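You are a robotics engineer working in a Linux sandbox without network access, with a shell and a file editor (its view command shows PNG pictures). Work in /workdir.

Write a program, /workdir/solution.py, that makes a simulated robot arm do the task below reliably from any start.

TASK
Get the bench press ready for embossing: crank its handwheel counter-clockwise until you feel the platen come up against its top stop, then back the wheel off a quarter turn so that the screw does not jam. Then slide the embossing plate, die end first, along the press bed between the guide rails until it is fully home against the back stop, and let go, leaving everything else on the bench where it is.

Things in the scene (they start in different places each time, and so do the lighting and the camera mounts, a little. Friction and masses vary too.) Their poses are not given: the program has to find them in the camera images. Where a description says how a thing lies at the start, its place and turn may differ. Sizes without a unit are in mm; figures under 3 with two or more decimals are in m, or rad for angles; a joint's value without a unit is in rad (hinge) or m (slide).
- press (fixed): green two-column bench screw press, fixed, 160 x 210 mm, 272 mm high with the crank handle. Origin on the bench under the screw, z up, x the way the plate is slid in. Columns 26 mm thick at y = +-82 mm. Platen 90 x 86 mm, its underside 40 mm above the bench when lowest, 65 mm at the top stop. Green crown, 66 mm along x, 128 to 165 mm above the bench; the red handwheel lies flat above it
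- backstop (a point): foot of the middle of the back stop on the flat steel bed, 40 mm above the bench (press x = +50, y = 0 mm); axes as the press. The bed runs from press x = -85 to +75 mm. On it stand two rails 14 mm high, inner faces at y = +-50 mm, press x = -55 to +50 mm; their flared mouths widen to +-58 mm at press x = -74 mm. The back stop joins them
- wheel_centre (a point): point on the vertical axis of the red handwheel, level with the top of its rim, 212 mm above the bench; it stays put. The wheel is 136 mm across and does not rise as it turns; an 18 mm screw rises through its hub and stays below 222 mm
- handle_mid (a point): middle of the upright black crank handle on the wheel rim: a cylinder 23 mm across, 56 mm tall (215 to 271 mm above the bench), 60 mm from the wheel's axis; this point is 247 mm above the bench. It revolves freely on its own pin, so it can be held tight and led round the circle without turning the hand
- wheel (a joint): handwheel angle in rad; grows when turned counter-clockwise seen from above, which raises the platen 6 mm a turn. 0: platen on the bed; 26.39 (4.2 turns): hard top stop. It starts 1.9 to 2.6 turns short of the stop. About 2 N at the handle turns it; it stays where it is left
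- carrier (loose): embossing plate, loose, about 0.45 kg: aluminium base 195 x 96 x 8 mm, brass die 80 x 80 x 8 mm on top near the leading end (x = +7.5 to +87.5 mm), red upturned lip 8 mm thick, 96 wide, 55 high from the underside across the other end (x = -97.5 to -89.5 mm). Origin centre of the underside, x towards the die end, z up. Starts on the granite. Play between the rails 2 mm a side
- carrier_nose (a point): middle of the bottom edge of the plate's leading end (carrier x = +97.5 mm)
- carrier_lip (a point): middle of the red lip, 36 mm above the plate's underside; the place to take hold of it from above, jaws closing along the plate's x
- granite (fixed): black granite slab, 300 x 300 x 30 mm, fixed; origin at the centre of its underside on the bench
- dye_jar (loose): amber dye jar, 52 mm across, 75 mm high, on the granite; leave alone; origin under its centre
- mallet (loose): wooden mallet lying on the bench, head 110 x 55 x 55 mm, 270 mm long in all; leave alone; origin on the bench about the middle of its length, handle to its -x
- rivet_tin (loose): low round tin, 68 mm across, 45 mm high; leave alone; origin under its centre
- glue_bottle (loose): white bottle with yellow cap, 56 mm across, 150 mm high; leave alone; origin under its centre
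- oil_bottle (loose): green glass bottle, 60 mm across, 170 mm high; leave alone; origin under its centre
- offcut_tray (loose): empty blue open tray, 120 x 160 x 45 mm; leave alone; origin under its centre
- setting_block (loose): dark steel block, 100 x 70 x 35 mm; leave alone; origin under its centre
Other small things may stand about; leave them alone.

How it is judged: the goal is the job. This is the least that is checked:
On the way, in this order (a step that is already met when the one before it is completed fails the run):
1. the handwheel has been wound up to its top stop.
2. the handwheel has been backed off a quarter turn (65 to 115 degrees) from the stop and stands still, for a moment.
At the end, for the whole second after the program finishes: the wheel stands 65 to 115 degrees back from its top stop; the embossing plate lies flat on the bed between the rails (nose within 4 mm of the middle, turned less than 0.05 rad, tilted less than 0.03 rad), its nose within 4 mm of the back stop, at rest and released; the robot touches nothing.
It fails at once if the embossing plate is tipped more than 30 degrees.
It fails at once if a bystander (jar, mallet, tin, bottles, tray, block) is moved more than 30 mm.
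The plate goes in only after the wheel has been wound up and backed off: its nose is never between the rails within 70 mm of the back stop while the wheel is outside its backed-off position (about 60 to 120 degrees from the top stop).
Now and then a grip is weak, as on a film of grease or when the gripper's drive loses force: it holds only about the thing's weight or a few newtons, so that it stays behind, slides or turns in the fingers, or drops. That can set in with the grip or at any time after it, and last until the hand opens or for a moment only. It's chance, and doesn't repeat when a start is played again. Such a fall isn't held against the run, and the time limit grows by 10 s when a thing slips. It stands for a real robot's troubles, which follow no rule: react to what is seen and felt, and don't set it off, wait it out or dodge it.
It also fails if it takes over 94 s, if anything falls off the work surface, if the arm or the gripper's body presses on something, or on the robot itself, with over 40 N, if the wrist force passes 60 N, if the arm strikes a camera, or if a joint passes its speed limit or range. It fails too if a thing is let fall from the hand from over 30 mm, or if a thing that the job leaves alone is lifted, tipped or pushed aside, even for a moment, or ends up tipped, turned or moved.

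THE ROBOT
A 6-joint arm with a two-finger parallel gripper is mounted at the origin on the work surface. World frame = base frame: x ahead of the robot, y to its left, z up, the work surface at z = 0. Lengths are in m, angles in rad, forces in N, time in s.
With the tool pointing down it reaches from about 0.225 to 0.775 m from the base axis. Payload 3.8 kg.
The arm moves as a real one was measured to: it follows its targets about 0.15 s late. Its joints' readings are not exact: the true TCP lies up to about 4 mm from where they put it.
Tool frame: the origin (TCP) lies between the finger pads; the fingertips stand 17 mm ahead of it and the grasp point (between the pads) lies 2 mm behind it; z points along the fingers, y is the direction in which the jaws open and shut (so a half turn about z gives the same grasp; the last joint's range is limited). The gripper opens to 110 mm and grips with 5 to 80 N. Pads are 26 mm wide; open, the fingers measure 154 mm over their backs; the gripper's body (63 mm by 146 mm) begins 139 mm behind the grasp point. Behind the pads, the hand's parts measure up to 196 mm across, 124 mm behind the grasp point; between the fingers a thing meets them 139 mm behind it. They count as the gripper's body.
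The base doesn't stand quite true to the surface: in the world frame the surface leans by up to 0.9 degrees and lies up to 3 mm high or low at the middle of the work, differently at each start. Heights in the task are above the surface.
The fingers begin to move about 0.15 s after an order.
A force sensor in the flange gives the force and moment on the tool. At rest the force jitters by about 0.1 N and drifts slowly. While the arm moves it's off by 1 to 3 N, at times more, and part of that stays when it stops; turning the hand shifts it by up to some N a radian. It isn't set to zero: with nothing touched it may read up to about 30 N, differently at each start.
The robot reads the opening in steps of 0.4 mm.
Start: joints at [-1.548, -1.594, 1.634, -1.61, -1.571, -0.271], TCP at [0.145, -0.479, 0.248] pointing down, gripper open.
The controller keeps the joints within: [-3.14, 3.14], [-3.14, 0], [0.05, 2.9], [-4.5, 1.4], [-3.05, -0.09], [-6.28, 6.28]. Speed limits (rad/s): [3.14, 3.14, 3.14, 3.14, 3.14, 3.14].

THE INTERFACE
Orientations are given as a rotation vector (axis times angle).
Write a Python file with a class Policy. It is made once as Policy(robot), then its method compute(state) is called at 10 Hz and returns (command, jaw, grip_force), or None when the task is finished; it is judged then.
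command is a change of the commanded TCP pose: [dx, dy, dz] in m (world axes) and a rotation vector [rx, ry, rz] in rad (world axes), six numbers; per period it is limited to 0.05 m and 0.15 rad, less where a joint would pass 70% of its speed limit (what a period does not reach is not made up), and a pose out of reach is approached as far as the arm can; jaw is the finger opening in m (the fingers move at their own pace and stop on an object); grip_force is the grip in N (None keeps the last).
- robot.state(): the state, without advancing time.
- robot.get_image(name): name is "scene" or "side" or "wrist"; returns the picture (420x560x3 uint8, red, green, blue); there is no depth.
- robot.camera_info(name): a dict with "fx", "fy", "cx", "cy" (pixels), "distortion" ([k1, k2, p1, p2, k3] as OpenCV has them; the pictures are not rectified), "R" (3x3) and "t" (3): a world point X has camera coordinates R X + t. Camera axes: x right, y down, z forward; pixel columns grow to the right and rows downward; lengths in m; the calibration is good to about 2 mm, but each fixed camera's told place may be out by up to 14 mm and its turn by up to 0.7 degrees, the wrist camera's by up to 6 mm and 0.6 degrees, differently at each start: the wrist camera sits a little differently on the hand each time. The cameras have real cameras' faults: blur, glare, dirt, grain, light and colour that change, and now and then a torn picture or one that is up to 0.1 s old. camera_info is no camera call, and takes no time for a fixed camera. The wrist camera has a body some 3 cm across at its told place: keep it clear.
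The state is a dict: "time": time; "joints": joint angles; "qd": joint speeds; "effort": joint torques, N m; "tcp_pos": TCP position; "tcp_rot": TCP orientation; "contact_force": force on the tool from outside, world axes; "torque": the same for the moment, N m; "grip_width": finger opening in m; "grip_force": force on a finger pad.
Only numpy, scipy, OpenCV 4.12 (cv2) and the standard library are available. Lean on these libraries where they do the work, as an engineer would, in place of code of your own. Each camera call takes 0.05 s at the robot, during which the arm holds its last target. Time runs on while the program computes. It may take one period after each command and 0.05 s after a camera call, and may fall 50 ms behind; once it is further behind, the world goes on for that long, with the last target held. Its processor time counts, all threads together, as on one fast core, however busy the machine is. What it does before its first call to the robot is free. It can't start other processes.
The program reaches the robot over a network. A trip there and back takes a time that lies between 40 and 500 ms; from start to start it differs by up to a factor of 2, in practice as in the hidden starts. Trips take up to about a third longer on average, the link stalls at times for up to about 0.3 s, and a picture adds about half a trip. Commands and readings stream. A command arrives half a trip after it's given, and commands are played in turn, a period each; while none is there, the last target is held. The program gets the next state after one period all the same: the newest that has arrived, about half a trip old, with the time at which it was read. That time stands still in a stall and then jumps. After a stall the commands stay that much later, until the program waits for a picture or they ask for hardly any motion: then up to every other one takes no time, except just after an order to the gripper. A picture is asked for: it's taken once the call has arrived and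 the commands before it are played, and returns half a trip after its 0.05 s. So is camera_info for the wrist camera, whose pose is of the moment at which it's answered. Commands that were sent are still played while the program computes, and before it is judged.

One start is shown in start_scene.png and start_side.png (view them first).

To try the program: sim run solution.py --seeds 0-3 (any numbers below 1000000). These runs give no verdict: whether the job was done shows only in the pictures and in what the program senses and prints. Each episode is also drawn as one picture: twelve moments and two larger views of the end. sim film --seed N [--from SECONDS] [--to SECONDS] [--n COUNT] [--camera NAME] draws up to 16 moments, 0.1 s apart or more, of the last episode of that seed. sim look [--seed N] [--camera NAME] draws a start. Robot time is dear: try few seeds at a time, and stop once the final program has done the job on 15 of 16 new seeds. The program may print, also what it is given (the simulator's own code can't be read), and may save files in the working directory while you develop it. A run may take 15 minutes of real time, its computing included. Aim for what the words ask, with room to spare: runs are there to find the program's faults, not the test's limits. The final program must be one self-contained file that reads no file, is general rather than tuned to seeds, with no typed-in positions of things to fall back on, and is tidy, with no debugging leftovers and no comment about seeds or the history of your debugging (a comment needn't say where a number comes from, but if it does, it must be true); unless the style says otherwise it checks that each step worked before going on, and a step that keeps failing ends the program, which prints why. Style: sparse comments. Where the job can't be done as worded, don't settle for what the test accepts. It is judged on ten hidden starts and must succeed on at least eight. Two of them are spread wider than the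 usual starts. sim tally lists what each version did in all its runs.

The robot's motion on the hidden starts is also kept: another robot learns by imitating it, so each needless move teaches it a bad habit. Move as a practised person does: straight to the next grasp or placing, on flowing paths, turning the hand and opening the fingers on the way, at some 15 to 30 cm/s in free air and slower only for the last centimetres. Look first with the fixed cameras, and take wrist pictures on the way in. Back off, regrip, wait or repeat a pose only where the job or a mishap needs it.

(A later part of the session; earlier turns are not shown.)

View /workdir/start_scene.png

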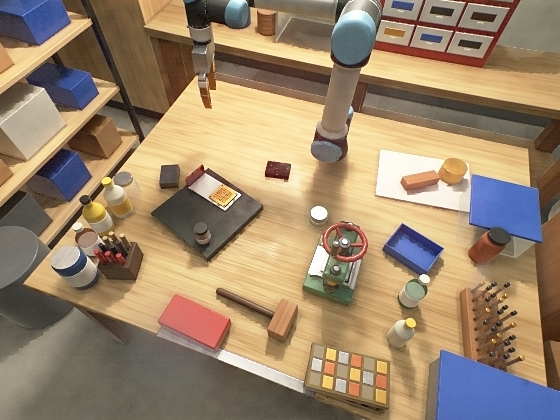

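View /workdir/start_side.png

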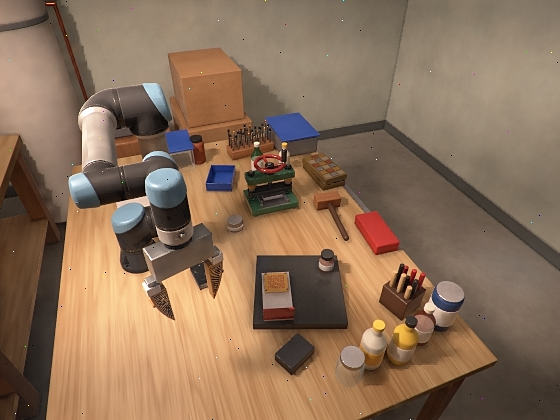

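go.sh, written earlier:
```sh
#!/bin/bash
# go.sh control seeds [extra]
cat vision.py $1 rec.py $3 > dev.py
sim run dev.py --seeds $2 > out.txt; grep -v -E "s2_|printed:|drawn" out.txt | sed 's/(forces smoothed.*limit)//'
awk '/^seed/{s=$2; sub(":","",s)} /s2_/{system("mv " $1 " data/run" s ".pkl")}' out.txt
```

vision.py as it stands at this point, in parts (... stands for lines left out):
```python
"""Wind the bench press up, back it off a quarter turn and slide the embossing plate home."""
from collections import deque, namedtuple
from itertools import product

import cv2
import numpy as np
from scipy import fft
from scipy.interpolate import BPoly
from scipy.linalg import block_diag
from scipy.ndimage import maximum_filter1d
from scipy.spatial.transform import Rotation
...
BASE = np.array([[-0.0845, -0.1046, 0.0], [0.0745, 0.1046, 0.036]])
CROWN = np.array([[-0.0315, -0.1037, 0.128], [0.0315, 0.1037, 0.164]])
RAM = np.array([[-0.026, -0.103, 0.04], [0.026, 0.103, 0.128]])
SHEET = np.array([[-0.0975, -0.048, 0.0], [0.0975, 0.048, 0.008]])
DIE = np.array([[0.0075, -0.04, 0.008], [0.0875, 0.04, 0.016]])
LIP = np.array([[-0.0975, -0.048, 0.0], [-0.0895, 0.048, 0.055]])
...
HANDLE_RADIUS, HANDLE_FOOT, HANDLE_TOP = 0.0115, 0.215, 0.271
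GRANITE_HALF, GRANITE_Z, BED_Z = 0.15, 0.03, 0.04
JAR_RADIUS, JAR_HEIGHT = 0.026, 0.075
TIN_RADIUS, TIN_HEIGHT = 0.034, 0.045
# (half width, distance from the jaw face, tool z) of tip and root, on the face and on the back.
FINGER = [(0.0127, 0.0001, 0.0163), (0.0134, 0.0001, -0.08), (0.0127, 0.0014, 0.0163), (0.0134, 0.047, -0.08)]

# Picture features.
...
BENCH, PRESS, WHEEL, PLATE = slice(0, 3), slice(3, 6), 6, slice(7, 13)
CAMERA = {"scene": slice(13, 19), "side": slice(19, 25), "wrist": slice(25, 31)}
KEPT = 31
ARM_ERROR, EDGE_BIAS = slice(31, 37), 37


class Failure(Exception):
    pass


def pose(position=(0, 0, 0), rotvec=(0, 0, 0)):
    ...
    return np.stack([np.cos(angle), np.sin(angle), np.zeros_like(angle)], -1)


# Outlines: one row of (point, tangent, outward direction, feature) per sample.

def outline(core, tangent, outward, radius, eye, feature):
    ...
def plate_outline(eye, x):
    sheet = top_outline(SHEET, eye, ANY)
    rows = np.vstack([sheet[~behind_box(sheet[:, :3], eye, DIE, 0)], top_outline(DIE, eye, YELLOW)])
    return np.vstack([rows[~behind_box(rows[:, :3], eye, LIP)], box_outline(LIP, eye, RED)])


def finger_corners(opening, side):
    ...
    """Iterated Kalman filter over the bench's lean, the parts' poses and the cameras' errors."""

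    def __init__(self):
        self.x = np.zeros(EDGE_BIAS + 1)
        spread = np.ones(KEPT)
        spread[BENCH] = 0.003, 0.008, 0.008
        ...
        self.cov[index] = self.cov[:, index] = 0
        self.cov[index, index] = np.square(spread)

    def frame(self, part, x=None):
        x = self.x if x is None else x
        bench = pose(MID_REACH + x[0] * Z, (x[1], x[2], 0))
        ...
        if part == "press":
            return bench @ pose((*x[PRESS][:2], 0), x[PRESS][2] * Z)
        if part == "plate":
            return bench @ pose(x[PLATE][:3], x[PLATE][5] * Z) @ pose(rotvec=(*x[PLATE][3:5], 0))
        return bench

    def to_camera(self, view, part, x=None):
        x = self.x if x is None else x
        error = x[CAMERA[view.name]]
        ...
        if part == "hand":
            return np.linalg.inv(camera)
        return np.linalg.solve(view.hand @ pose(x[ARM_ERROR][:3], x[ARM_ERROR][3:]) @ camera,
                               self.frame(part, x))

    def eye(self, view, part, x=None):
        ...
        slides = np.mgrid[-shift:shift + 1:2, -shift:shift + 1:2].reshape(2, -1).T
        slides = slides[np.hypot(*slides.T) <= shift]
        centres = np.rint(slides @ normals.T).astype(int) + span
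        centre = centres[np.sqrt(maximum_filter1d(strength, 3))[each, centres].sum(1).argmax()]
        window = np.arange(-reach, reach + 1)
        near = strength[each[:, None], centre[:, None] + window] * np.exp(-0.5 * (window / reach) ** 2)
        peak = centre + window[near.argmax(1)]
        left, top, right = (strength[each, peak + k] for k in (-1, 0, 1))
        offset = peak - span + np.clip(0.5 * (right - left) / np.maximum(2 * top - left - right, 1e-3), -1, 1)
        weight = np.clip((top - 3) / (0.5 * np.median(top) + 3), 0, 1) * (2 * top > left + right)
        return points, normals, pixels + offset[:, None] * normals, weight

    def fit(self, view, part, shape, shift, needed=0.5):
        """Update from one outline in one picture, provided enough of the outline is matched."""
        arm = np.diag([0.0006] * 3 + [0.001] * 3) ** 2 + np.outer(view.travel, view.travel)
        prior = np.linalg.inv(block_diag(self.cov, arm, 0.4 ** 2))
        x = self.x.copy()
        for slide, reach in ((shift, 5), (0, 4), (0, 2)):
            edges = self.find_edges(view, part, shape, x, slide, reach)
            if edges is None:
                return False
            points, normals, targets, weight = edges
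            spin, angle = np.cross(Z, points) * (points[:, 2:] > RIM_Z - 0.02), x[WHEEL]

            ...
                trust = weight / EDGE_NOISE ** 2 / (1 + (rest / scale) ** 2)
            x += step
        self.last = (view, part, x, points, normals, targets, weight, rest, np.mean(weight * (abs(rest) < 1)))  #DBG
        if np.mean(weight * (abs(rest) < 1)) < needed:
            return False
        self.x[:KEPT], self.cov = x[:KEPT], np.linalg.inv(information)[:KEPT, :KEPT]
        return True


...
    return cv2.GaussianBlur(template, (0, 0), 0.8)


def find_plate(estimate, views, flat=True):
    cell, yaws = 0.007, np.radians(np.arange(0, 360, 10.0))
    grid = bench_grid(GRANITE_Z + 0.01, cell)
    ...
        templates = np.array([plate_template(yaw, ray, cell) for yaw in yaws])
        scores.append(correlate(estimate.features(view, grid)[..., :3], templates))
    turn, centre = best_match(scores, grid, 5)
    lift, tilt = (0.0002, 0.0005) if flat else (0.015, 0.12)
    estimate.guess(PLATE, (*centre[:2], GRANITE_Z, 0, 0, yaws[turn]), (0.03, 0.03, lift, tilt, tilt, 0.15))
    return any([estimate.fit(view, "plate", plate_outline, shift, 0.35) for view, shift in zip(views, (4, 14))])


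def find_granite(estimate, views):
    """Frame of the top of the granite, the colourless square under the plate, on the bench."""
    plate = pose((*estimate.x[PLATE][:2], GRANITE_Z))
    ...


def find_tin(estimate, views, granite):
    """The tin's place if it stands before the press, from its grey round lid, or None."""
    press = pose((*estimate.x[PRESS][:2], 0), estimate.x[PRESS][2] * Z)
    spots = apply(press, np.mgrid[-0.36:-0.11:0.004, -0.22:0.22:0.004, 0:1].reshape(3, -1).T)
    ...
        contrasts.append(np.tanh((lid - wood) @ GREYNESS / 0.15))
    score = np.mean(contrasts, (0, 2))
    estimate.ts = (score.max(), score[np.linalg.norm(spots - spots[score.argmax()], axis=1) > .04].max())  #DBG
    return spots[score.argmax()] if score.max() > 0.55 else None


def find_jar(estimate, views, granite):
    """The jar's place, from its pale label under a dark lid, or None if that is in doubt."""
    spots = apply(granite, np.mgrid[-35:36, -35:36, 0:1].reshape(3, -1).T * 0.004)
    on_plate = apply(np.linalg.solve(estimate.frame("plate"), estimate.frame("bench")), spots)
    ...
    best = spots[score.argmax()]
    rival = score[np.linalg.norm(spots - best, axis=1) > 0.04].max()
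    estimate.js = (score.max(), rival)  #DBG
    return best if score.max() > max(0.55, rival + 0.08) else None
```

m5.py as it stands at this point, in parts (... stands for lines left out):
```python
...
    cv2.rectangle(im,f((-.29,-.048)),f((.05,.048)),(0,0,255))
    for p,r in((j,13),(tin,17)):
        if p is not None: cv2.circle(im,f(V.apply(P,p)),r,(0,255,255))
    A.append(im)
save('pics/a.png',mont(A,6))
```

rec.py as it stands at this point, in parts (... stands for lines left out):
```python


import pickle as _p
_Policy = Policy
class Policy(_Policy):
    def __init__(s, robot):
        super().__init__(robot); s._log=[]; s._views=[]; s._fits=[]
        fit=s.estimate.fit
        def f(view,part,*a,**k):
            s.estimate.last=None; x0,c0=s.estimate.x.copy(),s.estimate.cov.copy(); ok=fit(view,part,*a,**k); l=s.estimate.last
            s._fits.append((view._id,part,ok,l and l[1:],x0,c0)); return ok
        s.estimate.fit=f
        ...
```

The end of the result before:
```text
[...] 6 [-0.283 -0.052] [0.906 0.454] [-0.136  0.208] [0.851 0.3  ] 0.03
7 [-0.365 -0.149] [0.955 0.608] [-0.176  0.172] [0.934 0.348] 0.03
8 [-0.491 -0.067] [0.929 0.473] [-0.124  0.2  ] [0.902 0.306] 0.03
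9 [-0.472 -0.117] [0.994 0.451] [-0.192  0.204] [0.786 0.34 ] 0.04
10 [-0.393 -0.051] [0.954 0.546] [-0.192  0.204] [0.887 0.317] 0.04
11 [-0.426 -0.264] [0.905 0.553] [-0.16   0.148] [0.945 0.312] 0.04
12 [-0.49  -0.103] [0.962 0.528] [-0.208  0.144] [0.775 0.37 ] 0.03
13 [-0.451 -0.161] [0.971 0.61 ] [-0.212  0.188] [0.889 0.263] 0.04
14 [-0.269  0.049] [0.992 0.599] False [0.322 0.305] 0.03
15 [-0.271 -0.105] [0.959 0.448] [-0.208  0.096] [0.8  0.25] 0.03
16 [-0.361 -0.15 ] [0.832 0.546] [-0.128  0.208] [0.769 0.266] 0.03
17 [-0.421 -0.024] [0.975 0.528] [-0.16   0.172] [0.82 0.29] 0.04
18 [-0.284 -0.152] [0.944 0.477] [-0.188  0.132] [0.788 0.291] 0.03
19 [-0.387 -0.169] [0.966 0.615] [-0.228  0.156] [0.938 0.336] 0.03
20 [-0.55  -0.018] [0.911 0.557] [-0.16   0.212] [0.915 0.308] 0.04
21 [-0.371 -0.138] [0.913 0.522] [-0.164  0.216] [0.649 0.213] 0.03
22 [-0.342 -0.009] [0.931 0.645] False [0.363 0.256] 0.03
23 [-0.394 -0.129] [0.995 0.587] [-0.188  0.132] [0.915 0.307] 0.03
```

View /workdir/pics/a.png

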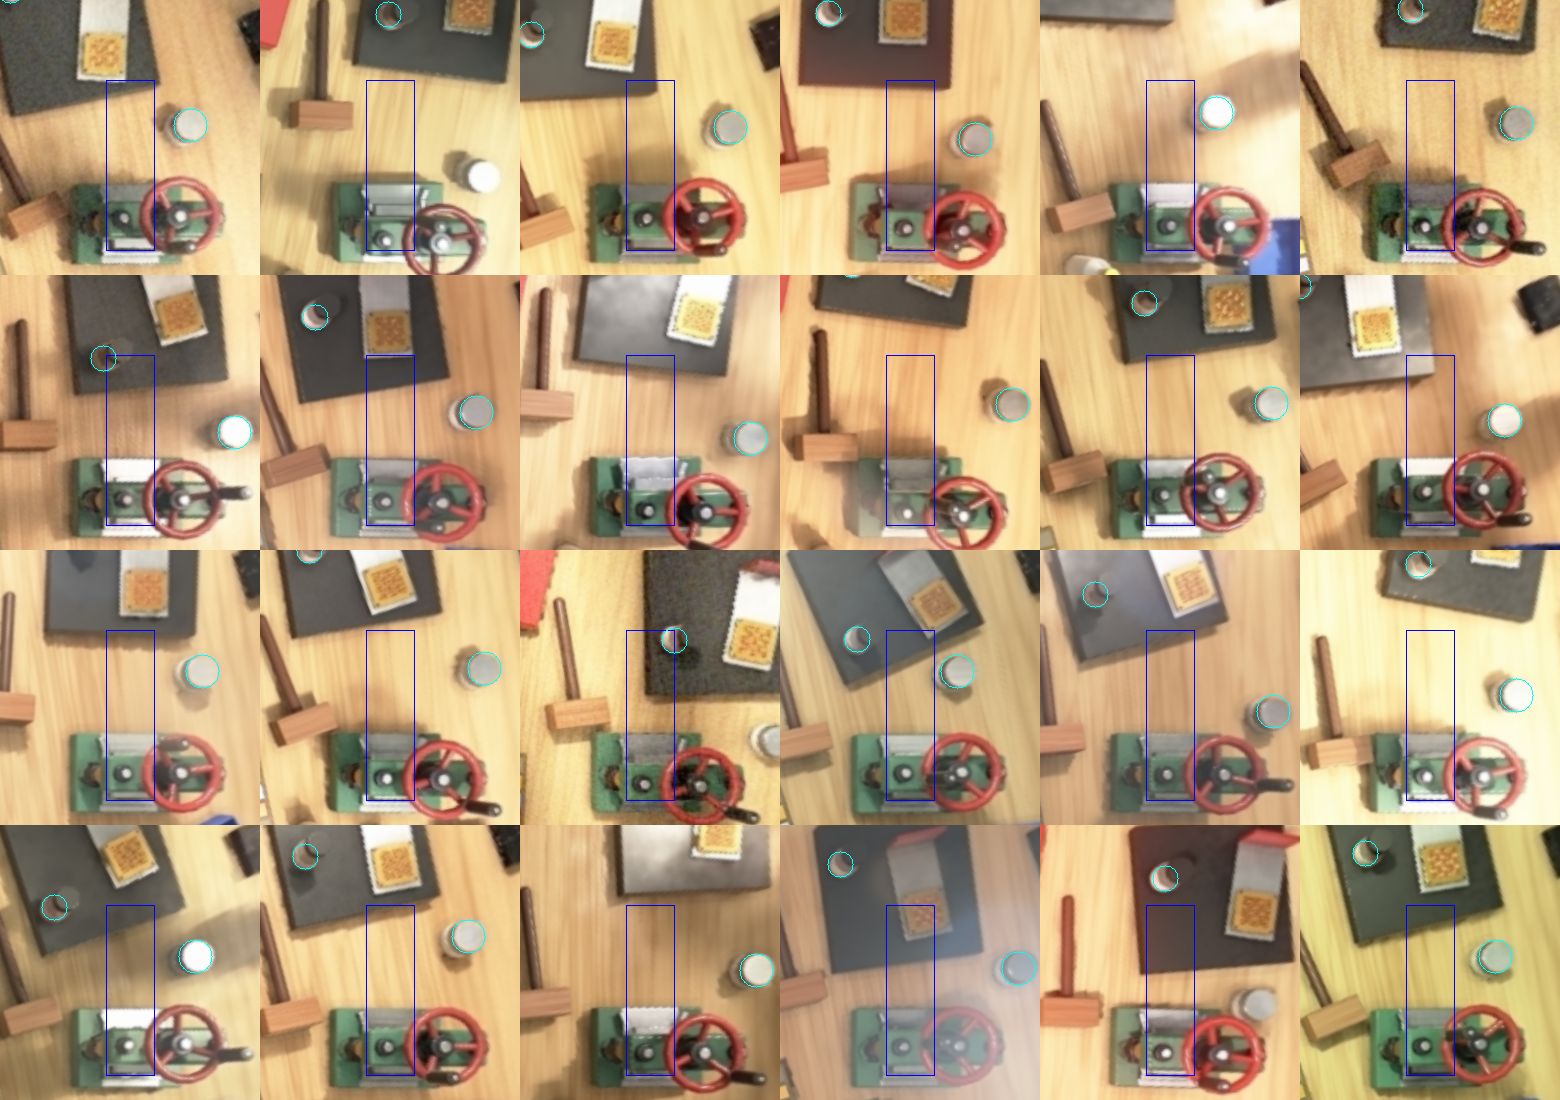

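```bash
cd /workdir; python3 - <<'E'
s=open('vision.py').read()
s=s.replace("from collections import deque, namedtuple\n","from collections import deque, namedtuple\nfrom copy import deepcopy\n").replace("from scipy.interpolate import BPoly\n","from scipy.interpolate import BPoly, make_interp_spline\n")
s=s.replace('''class Failure(Exception):
    pass
''','''# A rectangle with rounded rim, and the room it is to be given beside and above it.
Obstacle = namedtuple("Obstacle", "frame half_size radius height beside above")


class Failure(Exception):
    """The job cannot go on."""


class Mishap(Exception):
    """A step went wrong and may be tried again."""
''').replace("ARM_ERROR, EDGE_BIAS = slice(31, 37), 37\n\n","ARM_ERROR, EDGE_BIAS = slice(31, 37), 37\n")
s=s.replace("return spots[score.argmax()] if score.max() > 0.55 else None","""if score.max() < 0.55:
        return None
    return Obstacle(estimate.frame("bench") @ pose(spots[score.argmax()]), 0, TIN_RADIUS, TIN_HEIGHT, 0.012, 0.003)""")
s=s.replace("return best if score.max() > max(0.55, rival + 0.08) else None","""if score.max() < max(0.55, rival + 0.08):
        return None
    return Obstacle(estimate.frame("bench") @ pose(best), 0, JAR_RADIUS, JAR_HEIGHT, 0.02, 0.012)


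def find_mallet(estimate, views):
    \"\"\"The mallet's head if it lies before the press: a rectangle a little redder than the bench.\"\"\"
    press = pose((*estimate.x[PRESS][:2], 0), estimate.x[PRESS][2] * Z)
    cells = np.moveaxis(np.mgrid[-60:61, -60:61, 0:1][..., 0], 0, -1) * 0.004
    local = cells[:-20] - 0.2 * X
    turns = [pose(rotvec=yaw * Z) for yaw in np.radians(np.arange(0, 180, 7.5))]
    heads = np.float32([(abs(apply(turn.T, cells[41:-41, 41:-41])[..., :2]) < MALLET_HALF).all(2) for turn in turns])
    scores = 0
    for view in views:
        ruddy = -estimate.features(view, apply(press, local + MALLET_HEIGHT * Z))[..., [GREEN]]
        scores += correlate(np.clip(ruddy - np.median(ruddy), 0, 0.2) * 5, heads[..., None]) / len(views)
    turn, i, j = np.unravel_index(scores.argmax(), scores.shape)
    estimate.ms = scores.max()  #DBG
    if scores.max() < 0.5:
        return None
    frame = estimate.frame("press") @ pose(local[i, j]) @ turns[turn]
    return Obstacle(frame, MALLET_HALF, 0, MALLET_HEIGHT, 0.014, 0.004)""")
s=s.replace("The tin's place if it stands before the press, from its grey round lid, or None.","The tin if it stands before the press: a grey round lid on the wood.").replace("The jar's place, from its pale label under a dark lid, or None if that is in doubt.","The jar, a pale label under a dark lid, or None if its place is in doubt.")
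s=s.replace("0.034, 0.045\n","0.034, 0.045\nMALLET_HALF, MALLET_HEIGHT = (0.055, 0.0275), 0.055\n")
s=s.replace("@ pose(rotvec=(*x[PLATE][3:5], 0))","@ pose(rotvec=x[PLATE][4] * Y) @ pose(rotvec=x[PLATE][3] * X)")
# frame as a free function
a=s.index("    def frame(self"); b=s.index("    def to_camera")
s=s[:a]+'''    def guess_plate(self, plate, spread):
        local = np.linalg.solve(self.frame("bench"), plate)
        self.guess(PLATE, np.r_[local[:3, 3], Rotation.from_matrix(local[:3, :3]).as_euler("xyz")], spread)

    def frame(self, part):
        return frame(part, self.x)

'''+s[b:]
s=s.replace("self.frame(part, x))","frame(part, x))")
s=s.replace('''# Outlines: one''','''def frame(part, x):
    """World pose of the bench, the press or the plate under the estimate `x`."""
    bench = pose(MID_REACH + x[0] * Z, (x[1], x[2], 0))
    bench[:3, 3] -= bench[:3, :3] @ MID_REACH
    if part == "press":
        return bench @ pose((*x[PRESS][:2], 0), x[PRESS][2] * Z)
    if part == "plate":
        roll, pitch, yaw = x[PLATE][3:]
        return bench @ pose(x[PLATE][:3], yaw * Z) @ pose(rotvec=pitch * Y) @ pose(rotvec=roll * X)
    return bench


# Outlines: one''')
s=s.replace('''    return np.vstack([rows[~behind_box(rows[:, :3], eye, LIP)], box_outline(LIP, eye, RED)])
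''','''    rows = np.vstack([rows[~behind_box(rows[:, :3], eye, LIP)], box_outline(LIP, eye, RED)])
    to_press = np.linalg.solve(frame("press", x), frame("plate", x))
    points, eye = apply(to_press, rows[:, :3]), apply(to_press, eye)
    return rows[~np.any([behind_box(points, eye, box) for box in (CROWN, RAM, PLATEN)], 0)]
''').replace("SHEET = np","PLATEN = np.array([[-0.045, -0.043, 0.06], [0.045, 0.043, 0.085]])\nSHEET = np")
s=s.replace("self.x = np.zeros(EDGE_BIAS + 1)","self.x = np.zeros(EDGE_BIAS + 1)")
s=s.replace('''        centre = centres[np.sqrt(maximum_filter1d(strength, 3))[each, centres].sum(1).argmax()]
''','''        support = np.sqrt(maximum_filter1d(strength, 3))[each, centres].mean(1)
        centre = centres[support.argmax()]
''').replace("* normals, weight\n","* normals, weight, support.max()\n").replace("targets, weight = edges","targets, weight, _ = edges")
s=s.replace('''"""Update from one outline in one picture, provided enough of the outline is matched."""''','''"""Update from one outline and return the share of it that matched, or 0 if that is too small."""''')
s=s.replace('''            if edges is None:
                return False''','''            if edges is None:
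                return 0''').replace('''        if np.mean(weight * (abs(rest) < 1)) < needed:
            return False''','''        matched = np.mean(weight * (abs(rest) < 1))
        if matched < needed:
            return 0''').replace('''[:KEPT, :KEPT]
        return True''','''[:KEPT, :KEPT]
        return matched''')
s=s.replace("def find_plate(estimate, views, flat=True):","def find_plate(estimate, views):").replace("    lift, tilt = (0.0002, 0.0005) if flat else (0.015, 0.12)\n","").replace("lift, tilt, tilt, 0.15","0.0007, 0.001, 0.001, 0.15")
s=s.replace('''def find_granite''','''def match_plate(estimate, views, guesses, spread, shift):
    """The plate's pose as fitted from the best of several guesses, and how well it matched."""
    trials = []
    for guess in guesses:
        trial = deepcopy(estimate)
        trial.guess_plate(guess, spread)
        edges = trial.find_edges(views[0], "plate", plate_outline, trial.x, shift, 1)
        if edges:
            trials.append((edges[-1], trial))
    best = None, 0
    for _, trial in sorted(trials, key=lambda item: -item[0])[:5]:
        trial.fit(views[0], "plate", plate_outline, shift, 0.2)
        plate = trial.frame("plate")
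        trial = deepcopy(estimate)
        trial.guess_plate(plate, spread)
        matched, *_ = [trial.fit(view, "plate", plate_outline, 0, 0.45) for view in views]
        if matched > best[1]:
            best = trial.frame("plate"), matched
    return best


def find_granite''')
open('vision.py','w').write(s)
s=open('m5.py').read()
s=s.replace("    A.append(im)","""    m=V.find_mallet(e,vs); cv2.putText(im,'%.2f'%e.ms,(190,15),0,.5,(0,0,255),2)
    if m: cv2.polylines(im,[np.array([f(p) for p in V.apply(np.linalg.solve(e.frame('press'),m.frame),np.array([[1,1,0],[1,-1,0],[-1,-1,0],[-1,1,0]])*[.055,.0275,0])])],True,(0,255,255))
    A.append(im)""")
open('m5.py','w').write(s)
s=open('rec.py').read()
a=s.index("        fit=s.estimate.fit");b=s.index("    def view")
s=s[:a]+s[b:]
s=s.replace("s._fits=[]","s._fits=_fits").replace("_Policy = Policy\n","""_Policy = Policy
_fits=[]; _fit=Estimate.fit
def _f(e,view,part,*a,**k):
    e.last=None; x0,c0=e.x.copy(),e.cov.copy(); ok=_fit(e,view,part,*a,**k); l=e.last; e.last=None
    _fits.append((view._id,part,ok,l and l[1:],x0,c0)); return ok
Estimate.fit=_f
""")
open('rec.py','w').write(s)
E
cat > ctl.py <<'E'


# Hand poses: fingers down, jaws closing along the part's x.
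HAND_DOWN = pose(rotvec=np.pi * unit(X + Y))
NOSE = pose(SHEET[1, 0] * X)
LIP_GRIP = pose((LIP[:, 0].mean() - SHEET[1, 0], 0, 0.037)) @ HAND_DOWN
HANDLE_Z, OVER_HANDLE = 0.247, 0.085
HANDLE_FORCE, HANDLE_OPENING, HANDLE_WIDTHS = 40, 0.05, (0.017, 0.025)
LIP_FORCE, LIP_OPENING, LIP_WIDTHS = 70, 0.03, (0.003, 0.009)

TOP_STOP = 26.39
ARM_STIFFNESS = 8000
ARM_SMOOTHING = 0.003
FREE_SPEED, CARRY_SPEED, ACCELERATION, BRAKING = 0.28, 0.2, 0.6, 0.4

# Press x of the plate's nose.
ENTRY_X, MOUTH_X, HOME_X = -0.095, -0.077, 0.05
LOW_CARRY, HIGH_CARRY = MALLET_HEIGHT + 0.013, GRANITE_Z + JAR_HEIGHT + 0.02

# The underside of the plate and the back of the outer finger, seen from the nose.
CARRIED_POINTS = np.vstack([
    np.mgrid[-0.195:0:21j, -0.048:0.048:7j, 0:1].reshape(3, -1).T,
    [(-0.197 - 0.5 * z, y, 0.02 + z) for y in (-0.013, 0.013) for z in np.arange(0, 0.07, 0.01)]])

# How the plate comes in: tail raised, tail swung aside, and whether it is levelled only at the end.
Approach = namedtuple("Approach", "pitch yaw late")


def turn_between(start, goal):
    return Rotation.from_matrix(goal[:3, :3] @ start[:3, :3].T).as_rotvec()


def route(start, goal, corners=(), rounding=0.03, count=60):
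    """Evenly spaced poses along a polyline with rounded corners, turning on the way."""
    knots = np.array([start[:3, 3], *corners, goal[:3, 3]])
    points = [knots[:1]]
    for before, corner, after in zip(knots, knots[1:], knots[2:]):
        enter, leave = (corner + unit(end - corner) * min(rounding, np.linalg.norm(end - corner) / 2)
                        for end in (before, after))
        points.append(BPoly(np.array([enter, corner, leave])[:, None], (0, 1))(np.linspace(0, 1, 20)))
    points = np.vstack([*points, knots[-1:]])
    along = np.r_[0, np.cumsum(np.linalg.norm(np.diff(points, axis=0), axis=1) + 1e-9)]
    share = np.linspace(0, 1, count)
    turns = Rotation.from_rotvec(np.outer(share ** 2 * (3 - 2 * share), turn_between(start, goal)))
    poses = np.tile(np.eye(4), (count, 1, 1))
    poses[:, :3, :3] = turns.as_matrix() @ start[:3, :3]
    poses[:, :3, 3] = make_interp_spline(along / along[-1], points, k=1)(share)
    return poses


def timed(poses, speed):
    """One pose per period, within the speed and acceleration limits."""
    steps = np.diff(poses[:, :3, 3], axis=0)
    turns = np.array([turn_between(a, b) for a, b in zip(poses, poses[1:])])
    lengths = np.maximum(np.linalg.norm(steps, axis=1), 0.25 * np.linalg.norm(turns, axis=1)) + 1e-9
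    bend = np.linalg.norm(np.diff(unit(steps), axis=0), axis=1) / lengths[1:] + 1e-9
    limit = np.r_[0, np.minimum(speed ** 2, ACCELERATION / bend), 0]
    along = np.r_[0, np.cumsum(lengths)]
    apart = along[:, None] - along
    pace = np.sqrt((limit + 2 * np.maximum(ACCELERATION * apart, -BRAKING * apart)).min(1))
    times = np.r_[0, np.cumsum(2 * lengths / (pace[1:] + pace[:-1]))]
    ticks = np.linspace(0, times[-1], int(np.ceil(times[-1] / PERIOD)) + 1)
    for place in np.interp(ticks[1:-1], times, np.arange(len(poses))):
        i, share = int(place), place % 1
        between = pose(rotvec=share * turns[i]) @ poses[i]
        between[:3, 3] = poses[i, :3, 3] + share * steps[i]
        yield between
    yield poses[-1]


def nose_pose(approach, x, y=0.0, z=0.0):
    """The plate's nose in the press frame; pitch and yaw fade so that it clears platen and rails."""
    pitch = np.interp(x, (-0.052, -0.005, 0.02, 0.042),
                      (approach.pitch, 0.06 * approach.late, 0.045 * approach.late, 0))
    yaw = np.interp(x, (-0.064, -0.038), (approach.yaw, 0))
    return pose((x, y, BED_Z + z), yaw * Z) @ pose(rotvec=pitch * Y)


def room(noses, obstacles):
    """Least clearance of the carried plate, as a share of what the obstacles are to be given."""
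    points = CARRIED_POINTS @ noses[:, :3, :3].transpose(0, 2, 1) + noses[:, None, :3, 3]
    least = 1.0
    for obstacle in obstacles:
        local = apply(np.linalg.inv(obstacle.frame), points.reshape(-1, 3))
        gap = np.hypot(*np.maximum(abs(local[:, :2]) - obstacle.half_size, 0).T) - obstacle.radius
        shares = np.maximum(gap / obstacle.beside, (local[:, 2] - obstacle.height) / obstacle.above)
        least = min(least, shares.min())
    return least


def roomiest(options, obstacles):
    """The first (choice, nose poses) with full room, or else the one with most."""
    best = None, 0.2
    for choice, noses in options:
        share = room(noses, obstacles)
        if share >= 1:
            return choice
        if share > best[1]:
            best = choice, share + 0.02
    print("room only", best[1])  #DBG
    if best[0] is None:
        raise Failure("other things leave the plate no clear way into the press")
    return best[0]


def approaches(press):
    pitches, yaws = np.radians((4, 7, 10, 13, 16, 19, 22)), np.radians((0, -4, 4, -8, 8, -12, 12))
    slanted = sorted(map(Approach._make, product(pitches, yaws, (0, 1))),
                     key=lambda approach: approach.pitch + abs(approach.yaw) + 0.1 * approach.late)
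    for approach in [Approach(0, 0, 0), *slanted]:
        yield approach, press @ [nose_pose(approach, x, z=np.interp(x, (ENTRY_X, MOUTH_X), (entry_lift(approach), 0)))
                                 for x in np.linspace(ENTRY_X, 0.035, 20)]


def entry_lift(approach):
    return 0.01 + (MOUTH_X - ENTRY_X) * np.tan(approach.pitch)


def carries(press, nose, approach, heights):
    """Routes of the nose to the press: low and straight first, then bent, then over everything."""
    start, entry = np.linalg.solve(press, nose), nose_pose(approach, ENTRY_X, z=entry_lift(approach))
    lowest = apply(start, CARRIED_POINTS)[:, 2].min()
    for height in heights:
        lifted = start[:3, 3] + max(height - lowest, 0) * Z
        for aside, short in product((0, 0.02, -0.02, 0.04, -0.04, 0.07, -0.07, 0.1, -0.1, 0.14, -0.14), (0.025, 0)):
            last = np.array([ENTRY_X - np.clip(ENTRY_X - lifted[0], 0, short), aside, height])
            noses = press @ route(start, entry, (lifted, last), 0.04)
            yield noses, noses


class Policy:
    def __init__(self, robot):
        self.robot, self.estimate = robot, Estimate()
        self.state = self.target = self.zero = self.granite = None
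        self.fresh = True
        self.jaw, self.grip = 0.11, HANDLE_FORCE
        self.cameras, self.first_views = {}, []
        self.likely_stop = self.stop = None
        self.obstacles, self.approach, self.heights = [], None, None
        self.held = LIP_GRIP
        self.steps = self.run()

    def compute(self, state):
        self.fresh = self.state is None or state["time"] > self.state["time"]
        if self.fresh:
            self.state = state
        try:
            return next(self.steps, None)
        except Failure as reason:
            print(f"Stopped: {reason}")
            return None

    def run(self):
        self.target = self.hand()
        self.survey()
        yield from self.persist("setting the wheel", self.set_wheel, self.leave_handle)
        yield from self.look_at("plate", plate_outline)
        self.plan_approach()
        yield from self.persist("inserting the plate", self.insert_plate, self.recover_plate)
        print("Done: the wheel is a quarter turn off its top stop and the plate is home.")

    def persist(self, what, step, recover, tries=4):
        for left in reversed(range(tries)):
            try:
                return (yield from step())
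            except Mishap as reason:
                print(f"At {self.state['time']:.1f} s, {what}: {reason}")
                yield from recover()
                if not left:
                    raise Failure(f"{what} failed {tries} times, last because {reason}")

    # Arm and hand

    def hand(self):
        return pose(self.state["tcp_pos"], self.state["tcp_rot"])

    def tare(self):
        self.zero = np.array([self.state["contact_force"], self.state["torque"]])

    def load(self):
        """Force and moment since the last tare, in press axes."""
        wrench = np.array([self.state["contact_force"], self.state["torque"]]) - self.zero
        return wrench @ self.estimate.frame("press")[:3, :3]

    def send(self, target):
        command = np.r_[target[:3, 3] - self.target[:3, 3], turn_between(self.target, target)]
        self.target = target
        yield command, self.jaw, self.grip

    def follow(self, poses, speed=FREE_SPEED, watch=None):
        for target in timed(poses, speed):
            yield from self.send(target)
            if watch and watch():
                return

    def move(self, goal, corners=(), speed=FREE_SPEED, watch=None):
        yield from self.follow(route(self.target, goal, corners), speed, watch)

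    def wait_for(self, done, periods=15):
        for _ in range(periods):
            yield from self.send(self.target)
            if done():
                return True
        return False

    def arrived(self):
        return np.linalg.norm(self.state["tcp_pos"] - self.target[:3, 3]) < 0.003

    def holds(self, widths):
        return widths[0] < self.state["grip_width"] < widths[1] and self.state["grip_force"] > self.grip / 2

    def check_grip(self, widths):
        if not self.holds(widths):
            raise Mishap(f"the grip gave way ({self.state['grip_width'] * 1000:.1f} mm, "
                         f"{self.state['grip_force']:.0f} N)")

    def close(self, force, widths):
        self.jaw, self.grip = 0.0, force
        yield from self.wait_for(lambda: self.holds(widths), 12)
        self.check_grip(widths)

    def open(self, opening):
        self.jaw = opening
        if not (yield from self.wait_for(lambda: self.state["grip_width"] > opening - 0.02
                                         and self.state["grip_force"] < 0.5, 25)):
            raise Failure("the fingers do not open")

    # Looking

    def view(self, name):
        image = self.robot.get_image(name)
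        if name != "wrist":
            return View(name, image, *self.cameras[name])
        self.state = self.robot.state()
        hand = self.hand()
        travel = np.r_[3 * np.linalg.solve(hand, self.target)[:3, 3], 0, 0, 0] * (self.jaw > 0)
        return View(name, image, *self.cameras[name], hand, self.state["grip_width"], travel)

    def survey(self):
        for name in CAMERA:
            lens, world_to_camera = self.robot.camera_info(name), np.eye(4)
            world_to_camera[:3] = np.column_stack([lens["R"], lens["t"]])
            self.cameras[name] = lens, np.linalg.inv(world_to_camera @ (self.hand() if name == "wrist" else np.eye(4)))
        for names in [("scene", "side"), ("side", "scene")] * 2:
            self.estimate, self.first_views = Estimate(), [self.view(name) for name in names]
            if find_plate(self.estimate, self.first_views) and find_press(self.estimate, self.first_views):
                break
        else:
            raise Failure("the fixed cameras do not show the press and the plate")
        # The fingers in its picture tell how the wrist camera sits on the hand.
        for needed in (0.6, 0.5, 0.3):
            view = self.view("wrist")
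            if self.estimate.fit(view, "hand", lambda eye, x: finger_outline(eye, view.opening), 20, needed):
                return
        raise Failure("the wrist camera does not show the fingers")

    def look_at(self, part, shape):
        for needed in (0.6, 0.55, 0.45, 0.4, 0.35):
            yield from self.send(self.target)
            view = self.view("wrist")
            if part == "press":
                angle = self.estimate.x[WHEEL]
                self.estimate.guess(WHEEL, angle, 0.1)
                if self.likely_stop is not None or needed < 0.6:
                    aligned = deepcopy(self.estimate)
                    aligned.fit(view, part, rim_outline, 50, 0.3)
                    self.estimate.x[WHEEL] += wrap(handle_angle(aligned, [view, self.view("scene")]) - angle)
            if self.estimate.fit(view, part, shape, 50, needed):
                return self.tare()
        raise Failure(f"the wrist camera does not show the {part} where it was expected")

    # The handwheel

    def on_handle(self, angle, lift=0.0, radius=CRANK_RADIUS):
        place = radius * radial(angle - self.estimate.x[PRESS][2]) + (HANDLE_Z + lift) * Z
        return self.estimate.frame("press") @ pose(place) @ HAND_DOWN

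    def set_wheel(self):
        x = self.estimate.x
        above = self.on_handle(x[WHEEL], OVER_HANDLE)
        rise = [(*self.target[:2, 3], above[2, 3])] if self.target[2, 3] < HANDLE_FOOT else []
        yield from self.move(above, rise)
        yield from self.look_at("press", press_outline)
        if self.likely_stop is None:
            earliest = x[WHEEL] + 1.65 * TURN
            self.likely_stop = earliest + (x[PRESS][2] + TOP_STOP - earliest) % TURN
        self.jaw = HANDLE_OPENING
        yield from self.move(self.on_handle(x[WHEEL]), [self.on_handle(x[WHEEL], 0.055)[:3, 3]])
        yield from self.close(HANDLE_FORCE, HANDLE_WIDTHS)
        angle, give = x[WHEEL], np.zeros(3)
        if self.stop is None:
            yield from self.wind_up(angle, give)
            angle = self.stop
        rest = self.stop - TURN / 4
        periods = int(np.ceil(10 * np.sqrt(abs(rest - angle))))
        for share in np.arange(1, periods + 1) / periods:
            yield from self.crank(angle + (rest - angle) * share ** 2 * (3 - 2 * share), 0, give)
        yield from self.wait_for(self.arrived, 6)
        self.check_grip(HANDLE_WIDTHS)
        x[WHEEL] = rest
        yield from self.open(HANDLE_OPENING)
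        yield from self.move(self.over_lip(), [self.on_handle(rest, OVER_HANDLE)[:3, 3]], watch=self.narrow_jaws)
        self.check_wheel(rest)

    def crank(self, angle, speed, give):
        """Lead the handle one step, yielding to its pull by `give`; returns the drag that is felt."""
        x, press = self.estimate.x, self.estimate.frame("press")
        # The arm cuts curves short, so the circle is commanded a little wide.
        target = self.on_handle(angle, radius=CRANK_RADIUS * (1 + ARM_SMOOTHING * speed ** 2))
        yield from self.send(pose(press[:3, :3] @ give) @ target)
        self.check_grip(HANDLE_WIDTHS)
        out = unit((apply(np.linalg.inv(press), self.state["tcp_pos"]) - give) * (X + Y))
        x[WHEEL] = angle + wrap(np.arctan2(out[1], out[0]) + x[PRESS][2] - angle)
        force = self.load()[0]
        if np.linalg.norm(force) > 38:
            raise Mishap("the handle binds")
        if self.fresh:
            give += 2.5e-5 * (force @ out) * out + 1e-5 * force[2] * Z
            np.clip(give, -0.006, 0.006, out=give)
        return -force @ np.cross(Z, out)

    def wind_up(self, angle, give):
        """Crank briskly, and gently wherever the stop may come, until it is felt."""
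        x, speed, drags = self.estimate.x, 0.0, deque([3.0] * 5, 25)
        limit = angle + TOP_STOP
        while angle < limit:
            if x[WHEEL] > self.likely_stop + 0.3:
                self.likely_stop += TURN
            free = self.likely_stop - 0.05 - angle
            speed = min(speed + 0.6, 2.6, max(0.17, np.sqrt(10 * max(free, 0) + 0.06) - 0.25))
            # Near the stop the target leads the hand by little, which bounds the force.
            reach = max(angle, angle + free, x[WHEEL] + 0.05)
            angle = min(angle + speed * PERIOD, reach)
            drag = yield from self.crank(angle, speed, give)
            if drag > np.median(drags) + (7 if speed < 0.3 else 14):
                if speed > 0.3:
                    self.likely_stop = x[WHEEL] - 0.1
                    raise Mishap("the wheel stopped short")
                self.stop = x[WHEEL] - 0.01
                print("stop %.1f" % np.degrees(self.stop - self.likely_stop), (give * 1e3).round(1))  #DBG
                return
            drags.append(drag)
        raise Failure("the wheel's top stop was never felt")

    def narrow_jaws(self):
        if np.linalg.norm(self.target[:2, 3] - self.estimate.x[PRESS][:2]) > 2 * CRANK_RADIUS:
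            self.jaw = LIP_OPENING

    def check_wheel(self, rest):
        """The spokes must be seen where the hand left them."""
        for _ in range(3):
            error = wrap(3 * (handle_angle(self.estimate, [self.view("scene")]) - rest)) / 3
            print("wheel seen %.1f" % np.degrees(error))  #DBG
            if abs(error) < np.radians(14):
                return
        raise Mishap("the wheel does not stand a quarter turn from its stop")

    def leave_handle(self):
        if self.jaw > 0:
            return
        if np.linalg.norm(self.load()[0]) > 15:
            yield from self.send(pose(np.clip(self.state["tcp_pos"] - self.target[:3, 3], -0.028, 0.028)) @ self.target)
        yield from self.open(HANDLE_OPENING)
        yield from self.move(pose(OVER_HANDLE * Z) @ self.target)

    # The plate

    def on_lip(self, lift=0.0):
        return self.estimate.frame("plate") @ NOSE @ pose(lift * Z) @ LIP_GRIP

    def over_lip(self):
        return self.estimate.frame("plate") @ NOSE @ pose((0.03, 0, 0.12)) @ LIP_GRIP

    def nose(self, hand):
        return hand @ np.linalg.inv(self.held)

    def nose_in_press(self, hand):
        return np.linalg.solve(self.estimate.frame("press"), self.nose(hand))[:3, 3]

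    def plan_approach(self):
        estimate, views = self.estimate, self.first_views
        granite = find_granite(estimate, views)
        jar = find_jar(estimate, views, granite)
        self.granite = estimate.frame("bench") @ granite
        self.obstacles = [found for found in (jar, find_tin(estimate, views, granite), find_mallet(estimate, views))
                          if found]
        self.heights = (LOW_CARRY, HIGH_CARRY) if jar else (HIGH_CARRY,)
        self.approach = roomiest(approaches(estimate.frame("press")), self.obstacles)
        print("approach", np.degrees(self.approach[:2]).round(), self.approach.late, "jar", bool(jar))  #DBG

    def insert_plate(self):
        self.held = LIP_GRIP
        yield from self.move(self.on_lip(), [self.on_lip(0.06)[:3, 3]], watch=self.check_way)
        yield from self.close(LIP_FORCE, LIP_WIDTHS)
        x, y, _ = self.nose_in_press(self.target)
        if x > MOUTH_X and abs(y) < 0.008:
            start = np.array([min(x, HOME_X - 0.004), np.clip(y, -0.002, 0.002), 0.001])
        else:
            yield from self.carry()
            start = np.array([MOUTH_X, 0, 0.005])
        yield from self.slide_home(start)
        home = self.nose(self.target)
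        yield from self.open(LIP_OPENING)
        yield from self.move(pose(0.06 * Z) @ self.target)
        self.check_home(home)

    def check_way(self):
        if np.linalg.norm(self.load()[0]) > 18:
            raise Mishap("something is in the way")

    def check_plate(self):
        self.check_grip(LIP_WIDTHS)
        self.check_way()

    def carry(self):
        press, start = self.estimate.frame("press"), self.state["tcp_pos"]
        noses = roomiest(carries(press, self.nose(self.target), self.approach, self.heights), self.obstacles)
        print("carry top %.3f" % noses[:, 2, 3].max())  #DBG
        borne = deque([True], 3)

        def watch():
            self.check_plate()
            if self.fresh and np.linalg.norm(self.state["tcp_pos"] - start) > 0.006:
                force, moment = self.load()
                borne.append(force[2] < -2.5 or np.hypot(*moment[:2]) > 0.25)
            if not any(borne):
                raise Mishap("the hand does not bear the plate's weight")

        yield from self.follow(noses @ self.held, CARRY_SPEED, watch)
        yield from self.send(self.target)
        self.check_plate()
        self.measure_hold()

    def measure_hold(self):
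        """See how the plate sits in the fingers, and allow for it if it has shifted."""
        spread = (0.001, 0.006, 0.006, 0.05, 0.01, 0.005)
        slips = [pose(-drop * Z, roll * X) for drop in np.arange(0, 0.021, 0.005) for roll in (0, -0.08, 0.08)]
        for guesses, needed in ((slips[:1], 0.65), (slips, 0.45), (slips, 0.45)):
            view = self.view("wrist")
            nominal = view.hand @ np.linalg.inv(NOSE @ LIP_GRIP)
            plate, matched = match_plate(self.estimate, [view], nominal @ guesses, spread, 24)
            if matched > needed:
                break
        else:
            raise Mishap("the plate is not seen in the fingers")
        shift = np.linalg.solve(nominal, plate)
        _, side, drop = apply(shift, LIP[1, 0] * X)
        roll = turn_between(np.eye(4), shift)[0]
        print("hold %.2f side %.1f drop %.1f" % (matched, side * 1e3, drop * 1e3), np.degrees(turn_between(np.eye(4), shift)).round(2))  #DBG
        if abs(side) > 0.015 or abs(drop) > 0.018 or abs(roll) > 0.12:
            raise Mishap("the plate has shifted too far in the fingers")
        if abs(side) > 0.002 or abs(drop) > 0.003 or abs(roll) > 0.025:
            self.held = np.linalg.solve(pose((0, side, drop), roll * X), LIP_GRIP)

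    def slide_home(self, start):
        """Rest the nose on the bed and push it on, yielding to bed and rails, until the stop is felt."""
        press = self.estimate.frame("press")
        x, y, z = start
        hanging = self.load() if self.nose_in_press(self.target)[0] < MOUTH_X else np.array([-4.5 * Z, 0 * Z])
        yield from self.move(press @ nose_pose(self.approach, *start) @ self.held, speed=0.06, watch=self.check_plate)
        bed, speed, drags = None, 0.0, deque([0.5] * 3, 15)
        for _ in range(150):
            felt = self.nose_in_press(self.hand())
            force, moment = self.load() - hanging
            drag = -force[0] - np.median(drags)
            if drag > 6:
                break
            drags.append(-force[0])
            if self.fresh:
                y += 6e-5 * (force[1] - np.clip(force[1], -1.5, 1.5))
                if bed is not None:
                    z = np.clip(z + 3e-5 * (force[2] - 2.5), bed - 0.003, bed + 0.003)
                elif force[2] > 1.8:
                    z = bed = felt[2]
                    print("bed %.1f at %.0f" % (bed * 1e3, felt[0] * 1e3))  #DBG
                elif z > -0.012:
                    z -= 0.0008
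                else:
                    raise Mishap("the bed is not felt under the plate")
            free = HOME_X - 0.003 - x
            cruise = 0.015 if bed is None else 0.03 if x < (-0.01 if any(self.approach) else -0.048) else 0.07
            speed = min(speed + 0.02, cruise, max(0.01, np.sqrt(0.3 * max(free, 0)) - 0.007))
            reach = -0.062 if bed is None else max(x + free, felt[0] + 0.003)
            x = max(x, min(x + speed * PERIOD, reach, HOME_X + 0.012))
            yield from self.send(press @ nose_pose(self.approach, x, y, z) @ self.held)
            self.check_grip(LIP_WIDTHS)
        else:
            raise Mishap("the back stop is not felt")
        print("home", (felt * 1e3).round(1), force.round(1))  #DBG
        yield from self.send(press @ nose_pose(self.approach, felt[0], y, z) @ self.held)
        if felt[0] < HOME_X - 0.005:
            raise Mishap(f"the plate sticks {(HOME_X - felt[0]) * 1000:.0f} mm short of the back stop")

    def check_home(self, home):
        """The released plate must be seen lying flat where the back stop was felt."""
        spread = (0.005, 0.002, 0.002, 0.01, 0.02, 0.02)
        for _ in range(3):
            plate, _ = match_plate(self.estimate, [self.view("wrist")], [home @ np.linalg.inv(NOSE)], spread, 16)
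            if plate is not None:
                shift = np.linalg.solve(home, plate @ NOSE)
                print("final %.2f" % _, (shift[:3, 3] * 1e3).round(1), np.degrees(turn_between(np.eye(4), shift)).round(2))  #DBG
                if shift[0, 3] > -0.003 and np.linalg.norm(turn_between(np.eye(4), shift)) < 0.035:
                    return
        raise Mishap("the plate is not seen lying home")

    def recover_plate(self):
        """Set the plate down if it is still in the fingers, let go and find how it lies."""
        if np.linalg.norm(self.load()[0]) > 12:
            yield from self.send(pose(np.clip(self.state["tcp_pos"] - self.target[:3, 3], -0.028, 0.028)) @ self.target)
        lost_at = self.hand()
        yield from self.wait_for(self.arrived, 6)
        if self.jaw == 0 and self.state["grip_width"] > LIP_WIDTHS[0]:
            yield from self.set_down()
        yield from self.open(LIP_OPENING)
        above = self.target.copy()
        above[:3, 3] = (*(lost_at[:2, 3] + self.target[:2, 3]) / 2, 0.18)
        yield from self.move(above, [(*self.target[:2, 3], 0.16)])
        self.refind_plate()
        self.tare()

    def set_down(self):
        nose = self.nose(self.target)
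        underside = apply(np.linalg.solve(self.granite, nose), CARRIED_POINTS)
        on_granite = (abs(underside[:, :2]).max(1) < GRANITE_HALF + 0.005).any()
        floor = BED_Z if self.nose_in_press(self.target)[0] > BASE[0, 0] else GRANITE_Z * on_granite
        drop = underside[:, 2].min() + GRANITE_Z - floor - 0.003
        if drop > 0:
            yield from self.move(pose(-drop * Z) @ self.target, speed=0.012 if self.holds(LIP_WIDTHS) else 0.06,
                                 watch=lambda: self.load()[0, 2] > 2 or self.state["grip_width"] < LIP_WIDTHS[0])

    def refind_plate(self):
        """Try the ways the plate can lie under the hand, each end on bench, granite or press."""
        heading = self.nose(self.target)[:3, 0]
        yaws = np.arctan2(heading[1], heading[0]) + np.radians(np.arange(-4, 5))
        spread = (0.04, 0.04, 0.015, 0.1, 0.1, 0.1)
        for fan, shift in ((4, 60), (10, 90)):
            guesses = [pose((*self.target[:2, 3], tail), (yaws[4] + fan * (yaw - yaws[4])) * Z) @ pose(rotvec=pitch * Y) @ NOSE
                       for yaw in yaws for tail, pitch in RESTS]
            plate, matched = match_plate(self.estimate, [self.view("wrist"), self.view("scene")], guesses, spread, shift)
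            if matched > 0.55:
                self.estimate.guess_plate(plate, 0.002)
                print("refound %.2f" % matched, (np.linalg.solve(self.estimate.frame("press"), plate @ NOSE)[:3, 3] * 1e3).round(), np.degrees(self.estimate.x[10:13]).round(1))  #DBG
                return
        raise Failure("the plate is not found after it was let go")


RESTS = ((0, 0), (0, -0.15), (0, -0.27), (0.02, -0.12), (0.033, 0), (0.035, 0.17), (0.05, 0.26))
E
OPENBLAS_NUM_THREADS=1 python3 m5.py >/dev/null; ./go.sh ctl.py 4-7
```

View /workdir/pics/a.png

```text
seed 4: ran (57.37 s, 4.54 s of it while the program computed)
  peaks : {'wrist_N': 41.97, 'joint_speed': 0.26}
    stop 0.5 [-1.   0.4  0. ]
    wheel seen 8.0
    approach [4. 0.] 1 jar True
    carry top 0.069
    hold 0.79 side 0.2 drop 0.7 [ 0.1   0.22 -0.4 ]
    bed 40.0 at -68
    home [-28.1   0.1  78.1] [-20.7   2.9   6.4]
    At 26.2 s, inserting the plate: the plate sticks 78 mm short of the back stop
    refound 0.97 [-53.   2.  46.] [  0.8 -15.5  79.1]
    bed 33.7 at -53
    home [-47.9   1.3  69.9] [-9.6 -1.1 -0.7]
    At 34.0 s, inserting the plate: the plate sticks 98 mm short of the back stop
    refound 0.95 [-55.   2.  46.] [  2.  -15.7  78.8]
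    bed 34.5 at -55
    home [-47.5   1.5  72.8] [-13.3  -1.3   1.2]
    At 44.4 s, inserting the plate: the plate sticks 97 mm short of the back stop
    refound 0.92 [-65.   3.  44.] [  1.3 -14.2  76. ]
    bed 36.8 at -62
    home [-28.3   2.1  74.7] [-22.3   2.6   5.8]
    At 53.0 s, inserting the plate: the plate sticks 78 mm short of the back stop
    refound 0.95 [-57.  -1.  46.] [  1.  -15.   79.3]
    Stopped: inserting the plate failed 4 times, last because the plate sticks 78 mm short of the back stop
seed 5: stopped at 24.87 s: the force at the wrist passed 60 N (24.87 s, 0.34 s of it while the program computed)
  peaks : {'wrist_N': 61.4, 'joint_speed': 0.25}
    stop -0.2 [-1.   0.2 -0.1]
    wheel seen -4.8
    approach [0. 0.] 0 jar True
    carry top 0.068
    hold 0.88 side 2.0 drop -7.8 [0.42 0.58 0.04]
    bed 34.4 at -62
    home [-24.9  -0.   72.5] [-37.4   5.4   8.5]
seed 6: ran (20.15 s, 0.34 s of it while the program computed)
  peaks : {'wrist_N': 20.9, 'joint_speed': 0.24}
    stop 0.3 [-2.6 -0.3 -0.1]
    wheel seen 2.8
    approach [ 22. -12.] 0 jar True
    room only 0.2
    Stopped: other things leave the plate no clear way into the press
seed 7: ran (21.01 s, 0.28 s of it while the program computed)
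  peaks : {'wrist_N': 19.52, 'joint_speed': 0.23}
    stop -0.1 [-1.1 -0.6 -0.7]
    wheel seen -1.3
    approach [4. 0.] 0 jar True
    room only 0.2
    Stopped: other things leave the plate no clear way into the press
4 run
Traceback (most recent call last):
  File "/workdir/m5.py", line 9, in <module>
    print(i,V.apply(P,j)[:2],np.array(e.js),tin is not None and V.apply(P,tin)[:2],np.array(e.ts),round(time.process_time()-t,2))
            ~~~~~~~^^^^^
  File "/workdir/vision.py", line 69, in apply
    return np.asarray(points) @ matrix[:3, :3].T + matrix[:3, 3]
           ~~~~~~~~~~^^^^^^^^
ValueError: setting an array element with a sequence. The requested array has an inhomogeneous shape after 1 dimensions. The detected shape was (6,) + inhomogeneous part.
```

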